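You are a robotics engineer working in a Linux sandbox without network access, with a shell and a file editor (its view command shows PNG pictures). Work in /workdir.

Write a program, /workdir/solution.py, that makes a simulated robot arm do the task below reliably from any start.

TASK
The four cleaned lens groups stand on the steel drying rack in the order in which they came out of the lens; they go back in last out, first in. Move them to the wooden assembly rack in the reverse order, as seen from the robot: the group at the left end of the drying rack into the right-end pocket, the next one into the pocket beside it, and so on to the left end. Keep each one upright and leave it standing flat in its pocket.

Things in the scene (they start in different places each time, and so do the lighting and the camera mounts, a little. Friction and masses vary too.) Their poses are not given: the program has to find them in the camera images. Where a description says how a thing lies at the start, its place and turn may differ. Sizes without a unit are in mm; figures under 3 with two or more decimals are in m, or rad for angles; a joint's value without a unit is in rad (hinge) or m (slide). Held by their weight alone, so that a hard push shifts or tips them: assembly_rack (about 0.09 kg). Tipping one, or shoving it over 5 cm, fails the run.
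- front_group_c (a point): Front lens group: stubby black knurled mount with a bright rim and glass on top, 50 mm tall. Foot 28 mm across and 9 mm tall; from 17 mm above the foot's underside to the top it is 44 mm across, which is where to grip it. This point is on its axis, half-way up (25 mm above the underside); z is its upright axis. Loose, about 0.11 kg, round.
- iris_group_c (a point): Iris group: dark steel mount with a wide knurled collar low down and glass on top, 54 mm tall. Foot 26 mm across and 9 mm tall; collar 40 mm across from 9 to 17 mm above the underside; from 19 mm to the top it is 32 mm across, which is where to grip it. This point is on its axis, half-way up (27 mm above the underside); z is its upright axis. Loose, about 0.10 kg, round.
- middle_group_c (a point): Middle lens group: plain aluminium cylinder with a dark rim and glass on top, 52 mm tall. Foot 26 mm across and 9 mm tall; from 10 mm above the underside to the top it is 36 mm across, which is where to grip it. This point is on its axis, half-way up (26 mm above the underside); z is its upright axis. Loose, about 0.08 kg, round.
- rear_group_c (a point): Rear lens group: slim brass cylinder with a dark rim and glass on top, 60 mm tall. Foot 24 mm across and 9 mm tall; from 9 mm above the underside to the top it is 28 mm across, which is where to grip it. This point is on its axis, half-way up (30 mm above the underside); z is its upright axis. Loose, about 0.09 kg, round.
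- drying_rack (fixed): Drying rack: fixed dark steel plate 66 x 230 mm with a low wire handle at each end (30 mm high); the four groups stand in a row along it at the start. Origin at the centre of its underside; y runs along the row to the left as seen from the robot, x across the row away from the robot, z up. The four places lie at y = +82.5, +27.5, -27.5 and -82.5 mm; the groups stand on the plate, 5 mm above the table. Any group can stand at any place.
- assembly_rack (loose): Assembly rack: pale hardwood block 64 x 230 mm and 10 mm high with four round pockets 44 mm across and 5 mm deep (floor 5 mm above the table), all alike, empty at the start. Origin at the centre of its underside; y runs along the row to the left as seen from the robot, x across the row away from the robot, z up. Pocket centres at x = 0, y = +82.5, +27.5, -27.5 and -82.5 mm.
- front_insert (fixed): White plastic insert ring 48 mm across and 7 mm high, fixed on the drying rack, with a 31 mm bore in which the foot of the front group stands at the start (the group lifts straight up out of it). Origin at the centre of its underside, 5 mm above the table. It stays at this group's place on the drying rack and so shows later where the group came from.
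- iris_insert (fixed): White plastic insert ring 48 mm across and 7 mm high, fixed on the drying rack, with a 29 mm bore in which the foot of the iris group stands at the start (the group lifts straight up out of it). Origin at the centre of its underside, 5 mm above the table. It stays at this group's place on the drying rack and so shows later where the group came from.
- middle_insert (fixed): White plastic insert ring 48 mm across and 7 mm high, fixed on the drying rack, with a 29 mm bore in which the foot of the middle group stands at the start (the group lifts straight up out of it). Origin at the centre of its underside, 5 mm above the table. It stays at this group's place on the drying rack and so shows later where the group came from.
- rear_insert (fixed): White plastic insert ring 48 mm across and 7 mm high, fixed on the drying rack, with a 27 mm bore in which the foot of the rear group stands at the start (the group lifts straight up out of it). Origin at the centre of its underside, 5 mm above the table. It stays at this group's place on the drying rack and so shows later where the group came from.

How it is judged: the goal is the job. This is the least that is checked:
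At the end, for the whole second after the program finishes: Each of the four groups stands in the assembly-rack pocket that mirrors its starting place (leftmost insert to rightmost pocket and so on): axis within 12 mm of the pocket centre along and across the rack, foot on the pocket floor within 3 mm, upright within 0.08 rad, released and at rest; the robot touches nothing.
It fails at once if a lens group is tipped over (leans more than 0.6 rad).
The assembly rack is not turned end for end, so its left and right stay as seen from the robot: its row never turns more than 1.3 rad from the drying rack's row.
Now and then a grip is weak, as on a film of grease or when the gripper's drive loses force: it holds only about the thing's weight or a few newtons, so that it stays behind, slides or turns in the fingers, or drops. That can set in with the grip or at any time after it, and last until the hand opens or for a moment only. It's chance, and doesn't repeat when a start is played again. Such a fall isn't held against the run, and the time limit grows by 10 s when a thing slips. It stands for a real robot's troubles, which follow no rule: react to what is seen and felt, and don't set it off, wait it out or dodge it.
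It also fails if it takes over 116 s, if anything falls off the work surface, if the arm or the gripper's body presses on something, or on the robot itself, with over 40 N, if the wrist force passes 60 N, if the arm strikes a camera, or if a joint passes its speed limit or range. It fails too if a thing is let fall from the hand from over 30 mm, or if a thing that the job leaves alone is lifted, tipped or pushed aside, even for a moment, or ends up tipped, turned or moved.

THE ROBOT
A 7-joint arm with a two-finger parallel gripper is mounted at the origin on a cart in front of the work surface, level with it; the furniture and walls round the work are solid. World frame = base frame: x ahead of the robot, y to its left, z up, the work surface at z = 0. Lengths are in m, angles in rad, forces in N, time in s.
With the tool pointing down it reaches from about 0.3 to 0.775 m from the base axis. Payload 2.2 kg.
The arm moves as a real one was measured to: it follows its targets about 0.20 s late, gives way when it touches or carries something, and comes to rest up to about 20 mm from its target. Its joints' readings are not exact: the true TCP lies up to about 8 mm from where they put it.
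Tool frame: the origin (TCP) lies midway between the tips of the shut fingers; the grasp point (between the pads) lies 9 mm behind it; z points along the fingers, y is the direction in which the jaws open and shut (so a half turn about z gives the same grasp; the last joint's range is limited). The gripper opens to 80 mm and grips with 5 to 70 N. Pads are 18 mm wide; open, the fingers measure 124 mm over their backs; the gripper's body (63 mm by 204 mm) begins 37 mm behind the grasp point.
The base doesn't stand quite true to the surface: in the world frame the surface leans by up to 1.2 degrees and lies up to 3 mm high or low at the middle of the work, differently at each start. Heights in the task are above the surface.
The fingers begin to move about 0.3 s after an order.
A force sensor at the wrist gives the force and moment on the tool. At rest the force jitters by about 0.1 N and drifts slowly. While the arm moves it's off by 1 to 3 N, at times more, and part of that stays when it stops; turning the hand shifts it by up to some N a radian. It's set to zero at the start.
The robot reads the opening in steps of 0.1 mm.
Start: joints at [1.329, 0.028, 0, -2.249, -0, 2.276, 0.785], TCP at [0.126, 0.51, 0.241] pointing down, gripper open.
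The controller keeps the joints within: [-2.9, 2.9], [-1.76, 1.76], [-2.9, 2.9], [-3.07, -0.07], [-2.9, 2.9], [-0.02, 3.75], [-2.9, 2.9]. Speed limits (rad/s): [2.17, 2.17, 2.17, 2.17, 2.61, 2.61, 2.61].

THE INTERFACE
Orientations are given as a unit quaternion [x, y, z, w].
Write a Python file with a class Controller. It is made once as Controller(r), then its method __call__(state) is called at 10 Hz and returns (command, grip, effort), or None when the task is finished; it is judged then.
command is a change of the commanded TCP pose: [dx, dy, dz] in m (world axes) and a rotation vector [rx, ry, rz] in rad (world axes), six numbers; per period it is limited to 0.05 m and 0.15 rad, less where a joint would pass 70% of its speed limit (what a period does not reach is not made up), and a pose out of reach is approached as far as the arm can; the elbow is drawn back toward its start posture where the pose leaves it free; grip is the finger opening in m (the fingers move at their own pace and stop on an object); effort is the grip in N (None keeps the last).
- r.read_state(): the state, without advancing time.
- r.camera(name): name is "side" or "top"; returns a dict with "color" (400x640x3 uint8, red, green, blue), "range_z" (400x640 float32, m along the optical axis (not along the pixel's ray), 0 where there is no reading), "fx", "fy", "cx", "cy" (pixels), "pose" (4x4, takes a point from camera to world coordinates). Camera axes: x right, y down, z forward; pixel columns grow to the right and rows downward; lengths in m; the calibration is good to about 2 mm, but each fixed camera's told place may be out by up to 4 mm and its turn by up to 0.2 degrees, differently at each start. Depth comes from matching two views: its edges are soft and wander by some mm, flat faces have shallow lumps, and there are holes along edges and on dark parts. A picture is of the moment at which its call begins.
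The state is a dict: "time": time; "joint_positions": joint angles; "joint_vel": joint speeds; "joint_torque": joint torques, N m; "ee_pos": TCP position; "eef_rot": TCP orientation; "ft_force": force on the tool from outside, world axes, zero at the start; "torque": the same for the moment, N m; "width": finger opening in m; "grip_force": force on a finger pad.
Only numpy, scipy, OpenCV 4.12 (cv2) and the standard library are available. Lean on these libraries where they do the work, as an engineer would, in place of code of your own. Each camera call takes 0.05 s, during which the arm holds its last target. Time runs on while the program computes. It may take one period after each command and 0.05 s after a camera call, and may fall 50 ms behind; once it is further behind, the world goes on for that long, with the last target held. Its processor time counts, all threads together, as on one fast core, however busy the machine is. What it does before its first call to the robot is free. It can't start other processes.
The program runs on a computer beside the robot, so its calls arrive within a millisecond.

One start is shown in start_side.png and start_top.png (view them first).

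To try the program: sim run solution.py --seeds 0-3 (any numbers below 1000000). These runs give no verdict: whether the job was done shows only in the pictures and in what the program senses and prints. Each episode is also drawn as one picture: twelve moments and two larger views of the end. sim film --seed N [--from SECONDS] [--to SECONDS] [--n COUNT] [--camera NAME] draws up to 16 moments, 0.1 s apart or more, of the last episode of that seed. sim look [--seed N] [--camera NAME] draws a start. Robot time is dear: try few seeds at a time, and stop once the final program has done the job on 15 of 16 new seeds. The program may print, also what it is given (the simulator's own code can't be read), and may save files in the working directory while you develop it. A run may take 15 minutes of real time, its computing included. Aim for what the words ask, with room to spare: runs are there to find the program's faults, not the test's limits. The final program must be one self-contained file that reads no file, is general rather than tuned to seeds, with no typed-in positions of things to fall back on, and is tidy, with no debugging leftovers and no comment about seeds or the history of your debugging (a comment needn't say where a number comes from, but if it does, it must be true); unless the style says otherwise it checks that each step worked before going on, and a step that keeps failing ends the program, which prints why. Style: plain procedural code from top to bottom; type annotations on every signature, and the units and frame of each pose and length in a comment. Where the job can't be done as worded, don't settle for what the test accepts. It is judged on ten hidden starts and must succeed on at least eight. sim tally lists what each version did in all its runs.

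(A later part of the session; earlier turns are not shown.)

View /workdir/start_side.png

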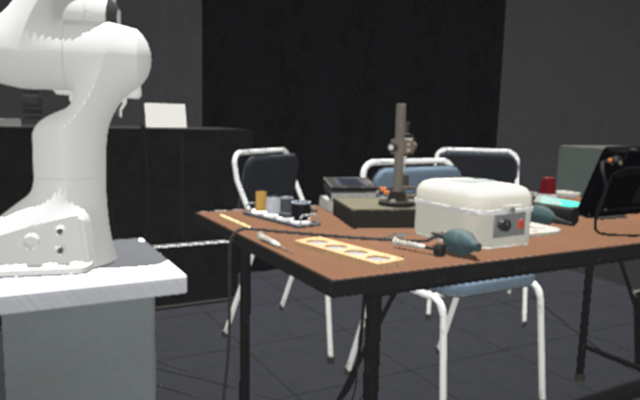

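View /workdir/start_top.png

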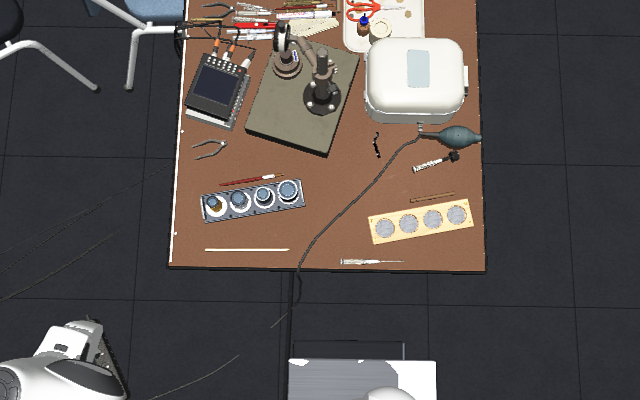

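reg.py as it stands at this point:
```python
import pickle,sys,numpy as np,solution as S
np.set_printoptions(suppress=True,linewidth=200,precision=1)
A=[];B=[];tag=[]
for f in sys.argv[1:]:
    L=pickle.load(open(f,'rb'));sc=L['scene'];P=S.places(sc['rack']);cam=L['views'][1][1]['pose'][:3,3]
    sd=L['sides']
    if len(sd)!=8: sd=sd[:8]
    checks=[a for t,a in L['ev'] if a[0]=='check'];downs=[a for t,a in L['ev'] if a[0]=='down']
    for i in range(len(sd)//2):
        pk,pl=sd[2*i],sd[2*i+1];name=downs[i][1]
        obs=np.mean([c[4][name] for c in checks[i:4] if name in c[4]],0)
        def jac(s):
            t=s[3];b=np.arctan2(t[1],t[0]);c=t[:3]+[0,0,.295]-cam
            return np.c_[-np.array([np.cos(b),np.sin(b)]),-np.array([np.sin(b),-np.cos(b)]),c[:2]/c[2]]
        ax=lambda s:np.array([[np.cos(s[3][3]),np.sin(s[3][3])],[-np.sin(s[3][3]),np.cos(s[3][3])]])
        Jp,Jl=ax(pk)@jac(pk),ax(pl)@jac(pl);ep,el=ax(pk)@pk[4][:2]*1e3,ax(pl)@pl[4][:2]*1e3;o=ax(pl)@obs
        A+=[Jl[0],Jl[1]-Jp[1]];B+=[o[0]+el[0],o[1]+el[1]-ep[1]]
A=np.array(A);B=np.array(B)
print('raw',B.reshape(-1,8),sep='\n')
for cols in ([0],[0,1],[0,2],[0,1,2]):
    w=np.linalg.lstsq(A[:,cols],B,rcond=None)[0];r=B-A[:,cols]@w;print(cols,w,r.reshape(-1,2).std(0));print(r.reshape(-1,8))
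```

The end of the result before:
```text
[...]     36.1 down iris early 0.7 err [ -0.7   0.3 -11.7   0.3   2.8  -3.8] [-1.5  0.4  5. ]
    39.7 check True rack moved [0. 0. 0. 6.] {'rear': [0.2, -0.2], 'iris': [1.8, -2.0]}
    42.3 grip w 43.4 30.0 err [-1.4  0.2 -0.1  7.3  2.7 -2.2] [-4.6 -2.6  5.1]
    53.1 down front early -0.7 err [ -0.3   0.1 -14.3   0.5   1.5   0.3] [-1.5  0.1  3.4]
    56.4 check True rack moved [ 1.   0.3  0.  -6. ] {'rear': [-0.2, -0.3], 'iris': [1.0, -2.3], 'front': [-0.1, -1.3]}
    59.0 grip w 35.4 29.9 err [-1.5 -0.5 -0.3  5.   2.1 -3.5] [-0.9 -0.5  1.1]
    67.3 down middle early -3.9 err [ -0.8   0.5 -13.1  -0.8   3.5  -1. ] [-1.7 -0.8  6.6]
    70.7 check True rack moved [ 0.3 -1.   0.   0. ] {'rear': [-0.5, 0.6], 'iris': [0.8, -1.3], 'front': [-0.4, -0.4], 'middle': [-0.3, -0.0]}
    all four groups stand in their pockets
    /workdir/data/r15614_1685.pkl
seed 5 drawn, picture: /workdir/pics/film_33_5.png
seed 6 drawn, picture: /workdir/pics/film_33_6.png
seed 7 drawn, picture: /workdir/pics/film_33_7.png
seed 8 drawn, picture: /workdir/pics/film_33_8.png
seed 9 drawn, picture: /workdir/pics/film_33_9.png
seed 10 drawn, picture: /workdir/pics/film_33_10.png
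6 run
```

```bash
cd /workdir; cat > tk2.py <<'E'
import pickle,sys,numpy as np
np.set_printoptions(suppress=True,linewidth=220,precision=3)
L=pickle.load(open(sys.argv[1],'rb'));a,b=map(float,sys.argv[2:4])
for st,t,e,tr,h,o in L['ticks']:
    if a<=st['time']<=b: print(f"{st['time']:.1f} z {t[2]*1e3:.0f} {st['ee_pos'][2]*1e3:.1f}",'F',st['ft_force'].round(1),round(st['width']*1e3,1),round(st['grip_force'],1))
E
cat > gf.py <<'E'
import pickle,sys,numpy as np
for f in sys.argv[1:]:
    L=pickle.load(open(f,'rb'))
    print(f,[(round(st['time'],1),round(st['grip_force'],1),round(st['width']*1e3,1)) for st,t,e,tr,h,o in L['ticks'] if h and abs(st['grip_force']-30)>1.5][:30])
E
python3 gf.py data/r*.pkl; python3 tk2.py data/r15564_1642.pkl 25.8 38 | paste - - ; echo; python3 tk2.py data/r15614_1685.pkl 64.5 67.5| paste - -; echo;  python3 tk2.py data/r15614_1685.pkl 58.5 60.5| paste - -; python3 reg.py data/r15530_1641.pkl data/r15521_1643.pkl data/r15540_1640.pkl data/r15612_1677.pkl data/r15614_1685.pkl; sim film --seed 7 --from 26 --to 38 --n 12 --camera side
```

```text
data/r14806_1340.pkl []
data/r14863_1339.pkl [(88.3, 28.5, 28.0)]
data/r15094_1489.pkl []
data/r15096_1497.pkl []
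data/r15106_1488.pkl []
data/r15122_1490.pkl []
data/r15521_1643.pkl [(24.0, 23.1, 31.5), (24.1, 20.2, 31.5), (24.2, 20.2, 31.5), (24.3, 20.1, 31.5), (24.4, 20.2, 31.5), (24.5, 20.2, 31.5), (24.6, 20.1, 31.5), (24.7, 20.2, 31.5), (24.8, 20.1, 31.5), (24.9, 20.1, 31.5), (25.0, 20.1, 31.5), (25.1, 20.1, 31.5), (25.2, 20.2, 31.5), (25.3, 20.2, 31.5), (25.4, 20.1, 31.5), (25.5, 20.1, 31.5), (25.6, 20.1, 31.5), (25.7, 20.2, 31.5), (25.8, 20.2, 31.5), (25.9, 20.1, 31.5), (26.0, 20.2, 31.5), (26.1, 20.1, 31.5), (26.2, 20.2, 31.5), (26.3, 20.1, 31.5), (26.4, 20.1, 31.5), (26.5, 20.1, 31.5), (26.6, 20.2, 31.5), (26.7, 20.2, 31.5), (26.8, 20.1, 31.5), (26.9, 20.2, 31.5)]
data/r15530_1641.pkl []
data/r15540_1640.pkl []
data/r15564_1642.pkl [(28.6, 10.3, 43.8)]
data/r15612_1677.pkl [(44.2, 6.6, 35.8)]
data/r15614_1685.pkl [(62.7, 16.6, 35.6), (62.8, 16.4, 35.6), (62.9, 16.4, 35.6), (63.0, 16.4, 35.6), (63.1, 16.4, 35.6), (63.2, 16.4, 35.6), (63.3, 16.4, 35.6), (63.4, 16.4, 35.6), (63.5, 16.4, 35.6), (63.6, 16.4, 35.6), (63.7, 16.4, 35.6), (63.8, 16.4, 35.6), (63.9, 16.4, 35.6), (64.0, 16.4, 35.6), (64.1, 16.4, 35.6), (64.2, 16.4, 35.6), (64.3, 16.4, 35.6), (64.4, 16.4, 35.6), (64.5, 16.4, 35.6), (64.6, 16.4, 35.6), (64.7, 16.4, 35.6), (64.8, 16.4, 35.6), (64.9, 16.4, 35.6), (65.0, 16.4, 35.6), (65.1, 16.4, 35.6), (65.2, 16.4, 35.6), (65.3, 16.4, 35.6), (65.4, 16.4, 35.6), (65.5, 16.4, 35.6), (65.6, 16.4, 35.6)]
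25.8 z 35 32.0 F [-0.5  0.1  0.6] 61.8 0.0	25.9 z 35 32.0 F [-0.5  0.3  0.5] 52.3 0.0
26.0 z 35 31.9 F [-2.4  0.7  3.1] 43.4 30.0	26.1 z 35 32.0 F [-1.1  0.1  1. ] 43.4 30.0
26.2 z 36 32.0 F [-1.2  0.2  1. ] 43.4 30.0	26.3 z 39 32.0 F [-1.3  0.5  1.6] 43.4 30.0
26.4 z 43 32.0 F [-1.3  0.3  1.1] 43.4 30.0	26.5 z 49 32.0 F [-1.3 -0.1  0.4] 43.4 30.0
26.6 z 55 32.2 F [-1.7 -0.3 -1.1] 43.4 30.0	26.7 z 59 33.0 F [-3.7  0.6 -2.5] 43.4 30.0
26.8 z 61 36.0 F [-4.8  0.8 -3. ] 43.4 30.0	26.9 z 63 42.9 F [-0.5 -0.8 -2.8] 43.4 30.0
27.0 z 63 53.7 F [-0.4  0.  -2.1] 43.4 30.0	27.1 z 63 63.5 F [ 0.4 -1.7  0.3] 43.4 30.0
27.2 z 63 68.6 F [ 0.9 -0.2 -0.5] 43.4 30.0	27.3 z 63 68.3 F [ 0.2  0.8 -1.2] 43.4 30.0
27.4 z 63 65.3 F [-0.1  0.5 -2.1] 43.4 30.0	27.5 z 63 63.4 F [-0.7  0.2 -1.6] 43.4 30.0
27.6 z 63 63.1 F [-0.   0.1 -1.3] 43.4 30.0	27.7 z 63 63.1 F [-0.4  0.1 -0.9] 43.4 30.0
27.8 z 63 63.3 F [-0.  -0.2 -0.9] 43.4 30.0	27.9 z 63 63.7 F [-0.1 -0.1 -1.6] 43.4 30.0
28.0 z 63 63.9 F [-0.1  0.3 -1. ] 43.4 30.0	28.1 z 63 63.5 F [-0.6 -0.1 -1.2] 43.4 30.0
28.2 z 63 62.7 F [-0.5  0.7 -0.9] 43.4 30.0	28.3 z 63 61.8 F [-0.   0.3 -0.8] 43.4 30.0
28.4 z 63 61.3 F [-1.1  0.4 -1.6] 43.4 30.0	28.5 z 63 61.5 F [-1.8  0.4 -1. ] 43.4 30.0
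28.6 z 63 62.2 F [-1.8  1.  -2.6] 43.8 10.3	28.7 z 63 62.8 F [-0.9  0.6 -1.3] 43.4 30.0
28.8 z 63 62.8 F [ 0.6  0.8 -0.4] 43.4 30.0	28.9 z 63 62.5 F [ 0.2 -1.1 -1.4] 43.4 30.0
29.0 z 63 62.2 F [ 0.6 -0.  -0.7] 43.4 30.0	29.1 z 63 61.8 F [-0.4 -0.1 -0.6] 43.4 30.0
29.2 z 63 61.0 F [-0.2  0.  -1.3] 43.4 30.0	29.3 z 63 60.1 F [ 0.6 -0.5 -0.2] 43.4 30.0
29.4 z 63 59.2 F [-0.3  0.4 -0.2] 43.4 30.0	29.5 z 63 58.9 F [ 0.3 -1.2 -1.6] 43.4 30.0
29.6 z 63 58.9 F [-1.5 -0.6 -1. ] 43.4 30.0	29.7 z 63 58.4 F [ 0.6 -0.3 -0.8] 43.4 30.0
29.8 z 63 57.3 F [ 0.2  0.4 -1.9] 43.4 30.0	29.9 z 63 56.8 F [ 0.   0.6 -0.4] 43.4 30.0
30.0 z 63 57.9 F [ 0.3  1.6 -1.1] 43.4 30.0	30.1 z 63 60.5 F [-0.9 -0.9 -0.9] 43.4 30.0
30.2 z 63 63.6 F [ 0.6  0.2 -0.4] 43.4 30.0	30.3 z 63 65.7 F [-0.3 -1.  -1. ] 43.4 30.0
30.4 z 63 66.5 F [-0.1  1.5  0.5] 43.4 30.0	30.5 z 63 66.5 F [ 0.1 -0.1 -1.4] 43.4 30.0
30.6 z 63 66.6 F [ 0.6  1.2 -1.1] 43.4 30.0	30.7 z 63 66.8 F [-1.4  0.4 -0.1] 43.4 30.0
30.8 z 63 67.6 F [ 0.1 -1.3 -0.3] 43.4 30.0	30.9 z 63 68.6 F [ 0.3 -0.3 -1.4] 43.4 30.0
31.0 z 63 68.7 F [ 0.3  0.3 -1.2] 43.4 30.0	31.1 z 63 68.1 F [ 0.6 -0.3  0.7] 43.4 30.0
31.2 z 63 65.8 F [-1.3  0.3 -0.8] 43.4 30.0	31.3 z 63 61.4 F [ 0.   0.4 -1.9] 43.4 30.0
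31.4 z 63 57.6 F [-0.5  0.7 -1.1] 43.4 30.0	31.5 z 63 56.7 F [ 0.6  0.6 -2.9] 43.4 30.0
31.6 z 63 59.4 F [-0.9  0.3 -0.9] 43.4 30.0	31.7 z 63 64.3 F [-1.5  0.4 -1. ] 43.4 30.0
31.8 z 63 69.2 F [-1.2  0.8 -1.7] 43.4 30.0	31.9 z 63 71.9 F [-0.2  1.  -0.4] 43.4 30.0
32.0 z 63 72.0 F [-0.9  0.4 -0.1] 43.4 30.0	32.1 z 63 72.0 F [-0.8  0.5 -2.2] 43.4 30.0
32.2 z 63 71.9 F [-0.7  0.  -2.3] 43.4 30.0	32.3 z 63 71.4 F [-2.1  0.  -1.2] 43.4 30.0
32.4 z 63 70.4 F [-0.4 -0.2 -0.7] 43.4 30.0	32.5 z 63 69.0 F [-1.1  2.  -2.9] 43.4 30.0
32.6 z 63 67.8 F [-0.8  0.2  0.1] 43.4 30.0	32.7 z 63 67.1 F [-0.5  0.1 -1.4] 43.4 30.0
32.8 z 63 67.1 F [-0.2 -0.  -2.5] 43.4 30.0	32.9 z 63 67.7 F [-0.1 -0.2 -1.4] 43.4 30.0
33.0 z 63 68.6 F [-2.4  1.4 -1. ] 43.4 30.0	33.1 z 63 69.4 F [-1.1 -0.8 -0.1] 43.4 30.0
33.2 z 63 70.0 F [-0.8 -0.1 -1.6] 43.4 30.0	33.3 z 63 70.4 F [-0.   0.5 -1.2] 43.4 30.0
33.4 z 63 70.6 F [-0.1  0.3 -2.1] 43.4 30.0	33.5 z 63 70.6 F [ 1.2  0.  -1.3] 43.4 30.0
33.6 z 63 70.4 F [-2.2  0.  -2.4] 43.4 30.0	33.7 z 63 69.8 F [-0.   0.6 -1.7] 43.4 30.0
33.8 z 63 68.8 F [-0.9  1.1 -0.4] 43.4 30.0	33.9 z 63 67.9 F [-0.5  1.5 -1.7] 43.4 30.0
34.0 z 63 67.2 F [-0.8  0.5 -1.4] 43.4 30.0	34.1 z 63 67.2 F [-1.1  0.2 -0.4] 43.4 30.0
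34.3 z 63 67.2 F [-0.5  0.5 -1.1] 43.4 30.0	34.4 z 63 67.1 F [-0.7  0.7 -1.3] 43.4 30.0
34.5 z 63 67.1 F [-0.6  0.4 -1.3] 43.4 30.0	34.6 z 63 67.0 F [-0.5  0.2 -1. ] 43.4 30.0
34.7 z 63 67.2 F [-0.3  0.4 -1. ] 43.4 30.0	34.8 z 63 67.6 F [-0.7  0.1 -0.9] 43.4 30.0
34.9 z 63 68.5 F [-0.5  0.3 -1.5] 43.4 30.0	35.0 z 63 69.5 F [-0.7  0.  -1.1] 43.4 30.0
35.1 z 63 70.3 F [-0.5  0.1 -1. ] 43.4 30.0	35.2 z 63 70.6 F [-0.7 -0.2 -1.3] 43.4 30.0
35.3 z 63 70.5 F [-0.9  0.1 -1.1] 43.4 30.0	35.4 z 63 70.3 F [-0.1 -0.  -1.1] 43.4 30.0
35.5 z 63 70.2 F [-0.3  0.  -1.1] 43.4 30.0	35.6 z 63 70.5 F [-0.2  0.1 -1.1] 43.4 30.0
35.7 z 63 70.8 F [-0.4  0.1 -0.9] 43.4 30.0	35.8 z 61 71.0 F [-0.4  0.4 -1.1] 43.4 30.0
35.9 z 59 71.0 F [-0.5  0.2 -1.1] 43.4 30.0	36.0 z 57 70.7 F [-0.6  0.4 -1.7] 43.4 30.0
36.1 z 55 70.2 F [-0.4  0.2 -1.2] 43.4 30.0	36.2 z 53 69.5 F [-0.6  0.2 -0.8] 43.4 30.0
36.3 z 51 68.9 F [-0.2  0.2 -0.5] 43.4 30.0	36.4 z 49 68.6 F [-0.3  0.6 -1.2] 43.4 30.0
36.5 z 47 68.3 F [-0.6  0.5 -0.9] 43.4 30.0	36.6 z 45 67.6 F [-1.1  0.1 -0.9] 43.4 30.0
36.7 z 43 66.1 F [-0.3  0.5 -1. ] 43.4 30.0	36.8 z 41 64.0 F [-0.8  0.5 -1. ] 43.4 30.0
36.9 z 39 61.6 F [-0.9  0.1 -0.9] 43.4 30.0	37.0 z 37 59.4 F [ 0.   0.6 -0.7] 43.4 30.0
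37.1 z 35 57.3 F [-0.1 -0.3 -0.6] 43.4 30.0	37.2 z 33 55.4 F [-0.1  0.1 -0.7] 43.4 30.0
37.3 z 31 53.7 F [-0.2  0.3 -1.3] 43.4 30.0	37.4 z 29 51.9 F [-0.6  1.  -1. ] 43.4 30.0
37.5 z 27 50.1 F [-0.4  0.8 -1.4] 43.4 30.0	37.6 z 27 48.6 F [-1.4 -0.3  2.2] 43.4 30.0
37.7 z 27 48.7 F [-0.9 -0.   2. ] 43.4 30.0	37.8 z 27 48.7 F [-0.7  0.1  1.3] 43.4 30.0
37.9 z 27 48.7 F [-1.2 -0.4  1.5] 43.4 30.0	38.0 z 27 48.7 F [-1.1 -0.5  1.5] 43.4 30.0

64.5 z 66 67.6 F [-0.2 -0.5 -0.7] 35.6 16.4	64.6 z 66 67.6 F [-0.6 -0.7 -0.3] 35.6 16.4
64.7 z 64 67.6 F [-0.3 -0.6 -0.5] 35.6 16.4	64.8 z 62 67.6 F [-0.1 -0.3 -0.8] 35.6 16.4
64.9 z 60 67.6 F [-0.2 -0.3 -0.7] 35.6 16.4	65.0 z 58 67.3 F [-0.5 -0.6 -0.4] 35.6 16.4
65.1 z 56 66.3 F [-0.4 -0.4 -0.3] 35.6 16.4	65.2 z 54 64.6 F [-0.2 -0.6 -0.2] 35.6 16.4
65.3 z 52 62.8 F [-0.3 -0.2 -1.4] 35.6 16.4	65.4 z 50 60.9 F [ 0.1 -0.7 -1.1] 35.6 16.4
65.5 z 48 59.3 F [ 0.  -0.3 -1.3] 35.6 16.4	65.6 z 46 57.6 F [-0.6 -0.9 -1.1] 35.6 16.4
65.7 z 44 55.8 F [-0.1 -0.4 -0.9] 35.6 16.4	65.8 z 42 53.7 F [ 0.5 -0.6 -1.1] 35.6 16.4
65.9 z 40 51.6 F [-0.1 -0.2 -0.7] 35.6 16.4	66.0 z 38 49.5 F [-0.4 -1.1 -1. ] 35.6 16.4
66.1 z 36 47.5 F [-0.1 -0.8 -0.4] 35.6 16.4	66.2 z 34 45.6 F [-0.1 -0.4 -0.7] 35.6 16.4
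66.3 z 32 43.6 F [ 0.1 -0.4 -0.3] 35.6 16.4	66.4 z 30 41.7 F [-0.4 -0.9 -1.3] 35.6 16.4
66.5 z 28 39.7 F [ 0.6 -0.6 -1. ] 35.6 16.4	66.6 z 26 38.6 F [-0.4 -0.7  1.8] 35.6 16.4
66.7 z 24 38.0 F [-0.5 -0.3  1.9] 35.6 16.4	66.8 z 22 37.1 F [-0.5 -0.5  1.6] 35.6 16.4
66.9 z 20 35.7 F [-0.3 -0.3  1.3] 35.6 16.4	67.0 z 20 35.5 F [-1.4 -0.7  5.2] 35.4 30.0
67.1 z 20 35.5 F [-1.8 -0.5  6.6] 35.4 30.0	67.2 z 20 35.4 F [-1.5 -0.8  6.5] 35.4 30.0
67.3 z 20 35.5 F [-1.7 -0.8  6.6] 35.4 30.0	67.4 z 20 35.5 F [-1.9 -0.5  6.8] 35.4 30.0

58.6 z 37 41.5 F [-0.1 -0.8  0.1] 53.8 0.0	58.7 z 37 41.5 F [-0.4 -0.2  0. ] 44.2 0.0
58.8 z 37 41.5 F [-0.2 -0.4 -0.3] 35.4 30.0	58.9 z 37 41.4 F [-0.4 -0.4  0.5] 35.4 29.9
59.0 z 38 41.4 F [-0.9 -0.5  1.1] 35.4 29.9	59.1 z 41 41.4 F [-0.6 -0.6  1.5] 35.4 29.9
59.2 z 45 41.4 F [-0.8 -0.7  1.6] 35.4 29.9	59.3 z 51 41.5 F [-1.  -0.7  0.9] 35.4 29.9
59.4 z 57 41.6 F [-0.8 -0.2 -1. ] 35.4 29.9	59.5 z 61 42.3 F [-3.8 -0.4 -2.2] 35.4 29.9
59.6 z 64 44.8 F [-2.9 -0.3 -1.9] 35.4 29.9	59.7 z 66 50.9 F [-0.3  0.5 -2.5] 35.4 29.9
59.8 z 66 61.4 F [ 1.3 -1.  -2.5] 35.4 29.9	59.9 z 66 71.6 F [ 0.4 -1.5  0.1] 35.4 29.9
60.0 z 66 77.7 F [-0.  -0.6 -0.7] 35.4 29.9	60.1 z 66 78.0 F [ 0.5 -0.6  0.8] 35.4 29.9
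60.2 z 66 74.7 F [-0.1  0.3 -0.6] 35.4 29.9	60.3 z 66 71.9 F [-0.1  0.1 -0.9] 35.4 29.9
60.4 z 66 71.1 F [ 0.1 -0.4 -1.1] 35.4 29.9	60.5 z 66 71.1 F [ 0.  -0.2 -0.8] 35.4 29.9
raw
[[ 0.5  0.8  0.1 -0.2 -1.4  0.8 -2.2  0.6]
 [ 0.8  0.8 -0.4 -0.7 -2.   0.1 -0.9  0.2]
 [-0.4 -2.3 -0.2 -1.7 -0.7  1.5 -1.9  0. ]
 [ 0.4  0.5 -0.9  0.7 -0.8  0.9  1.3  1.4]
 [-0.5  1.1  0.1 -0.9 -0.8  0.3 -0.9  1.6]]
[0] [0.2] [0.9 1.1]
[[ 0.7  1.   0.3 -0.  -1.2  1.  -2.   0.7]
 [ 1.   0.6 -0.2 -0.8 -1.8  0.  -0.7  0.2]
 [-0.3 -2.5 -0.1 -1.8 -0.5  1.4 -1.6 -0. ]
 [ 0.6  0.7 -0.7  0.9 -0.6  1.   1.5  1.5]
 [-0.3  0.8  0.3 -1.1 -0.6  0.1 -0.7  1.4]]
[0, 1] [ 0.2 -0.2] [0.9 1. ]
[[ 0.6  1.   0.2 -0.1 -1.3  1.  -2.1  0.7]
 [ 1.1  0.6 -0.2 -0.8 -1.8  0.  -0.7  0.2]
 [-0.2 -2.5  0.  -1.8 -0.5  1.4 -1.6 -0. ]
 [ 0.5  0.7 -0.8  0.9 -0.7  1.   1.5  1.5]
 [-0.2  0.8  0.4 -1.1 -0.5  0.1 -0.7  1.4]]
[0, 2] [ 2.  -4.5] [0.8 0.9]
[[ 0.8  0.4  0.5 -0.5 -1.   0.7 -1.7  0.6]
 [ 1.5  1.2  0.4 -0.5 -1.1  0.3  0.   0.3]
 [ 0.1 -1.6  0.4 -1.2 -0.   1.8 -1.1  0.3]
 [ 0.6 -0.1 -0.7  0.3 -0.5  0.6  1.6  1.2]
 [ 0.2  1.6  0.9 -0.6  0.1  0.4  0.1  1.6]]
[0, 1, 2] [ 2.2  0.5 -5.1] [0.8 0.9]
[[ 1.2  0.4  0.8 -0.5 -0.7  0.7 -1.4  0.6]
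 [ 1.4  1.3  0.3 -0.4 -1.2  0.3  0.1  0.3]
 [-0.  -1.5  0.3 -1.1 -0.1  1.9 -1.1  0.3]
 [ 0.8 -0.2 -0.5  0.2 -0.4  0.6  1.7  1.2]
 [-0.   1.7  0.7 -0.5 -0.   0.4 -0.   1.5]]
picture: /workdir/pics/part_0_7.png
```

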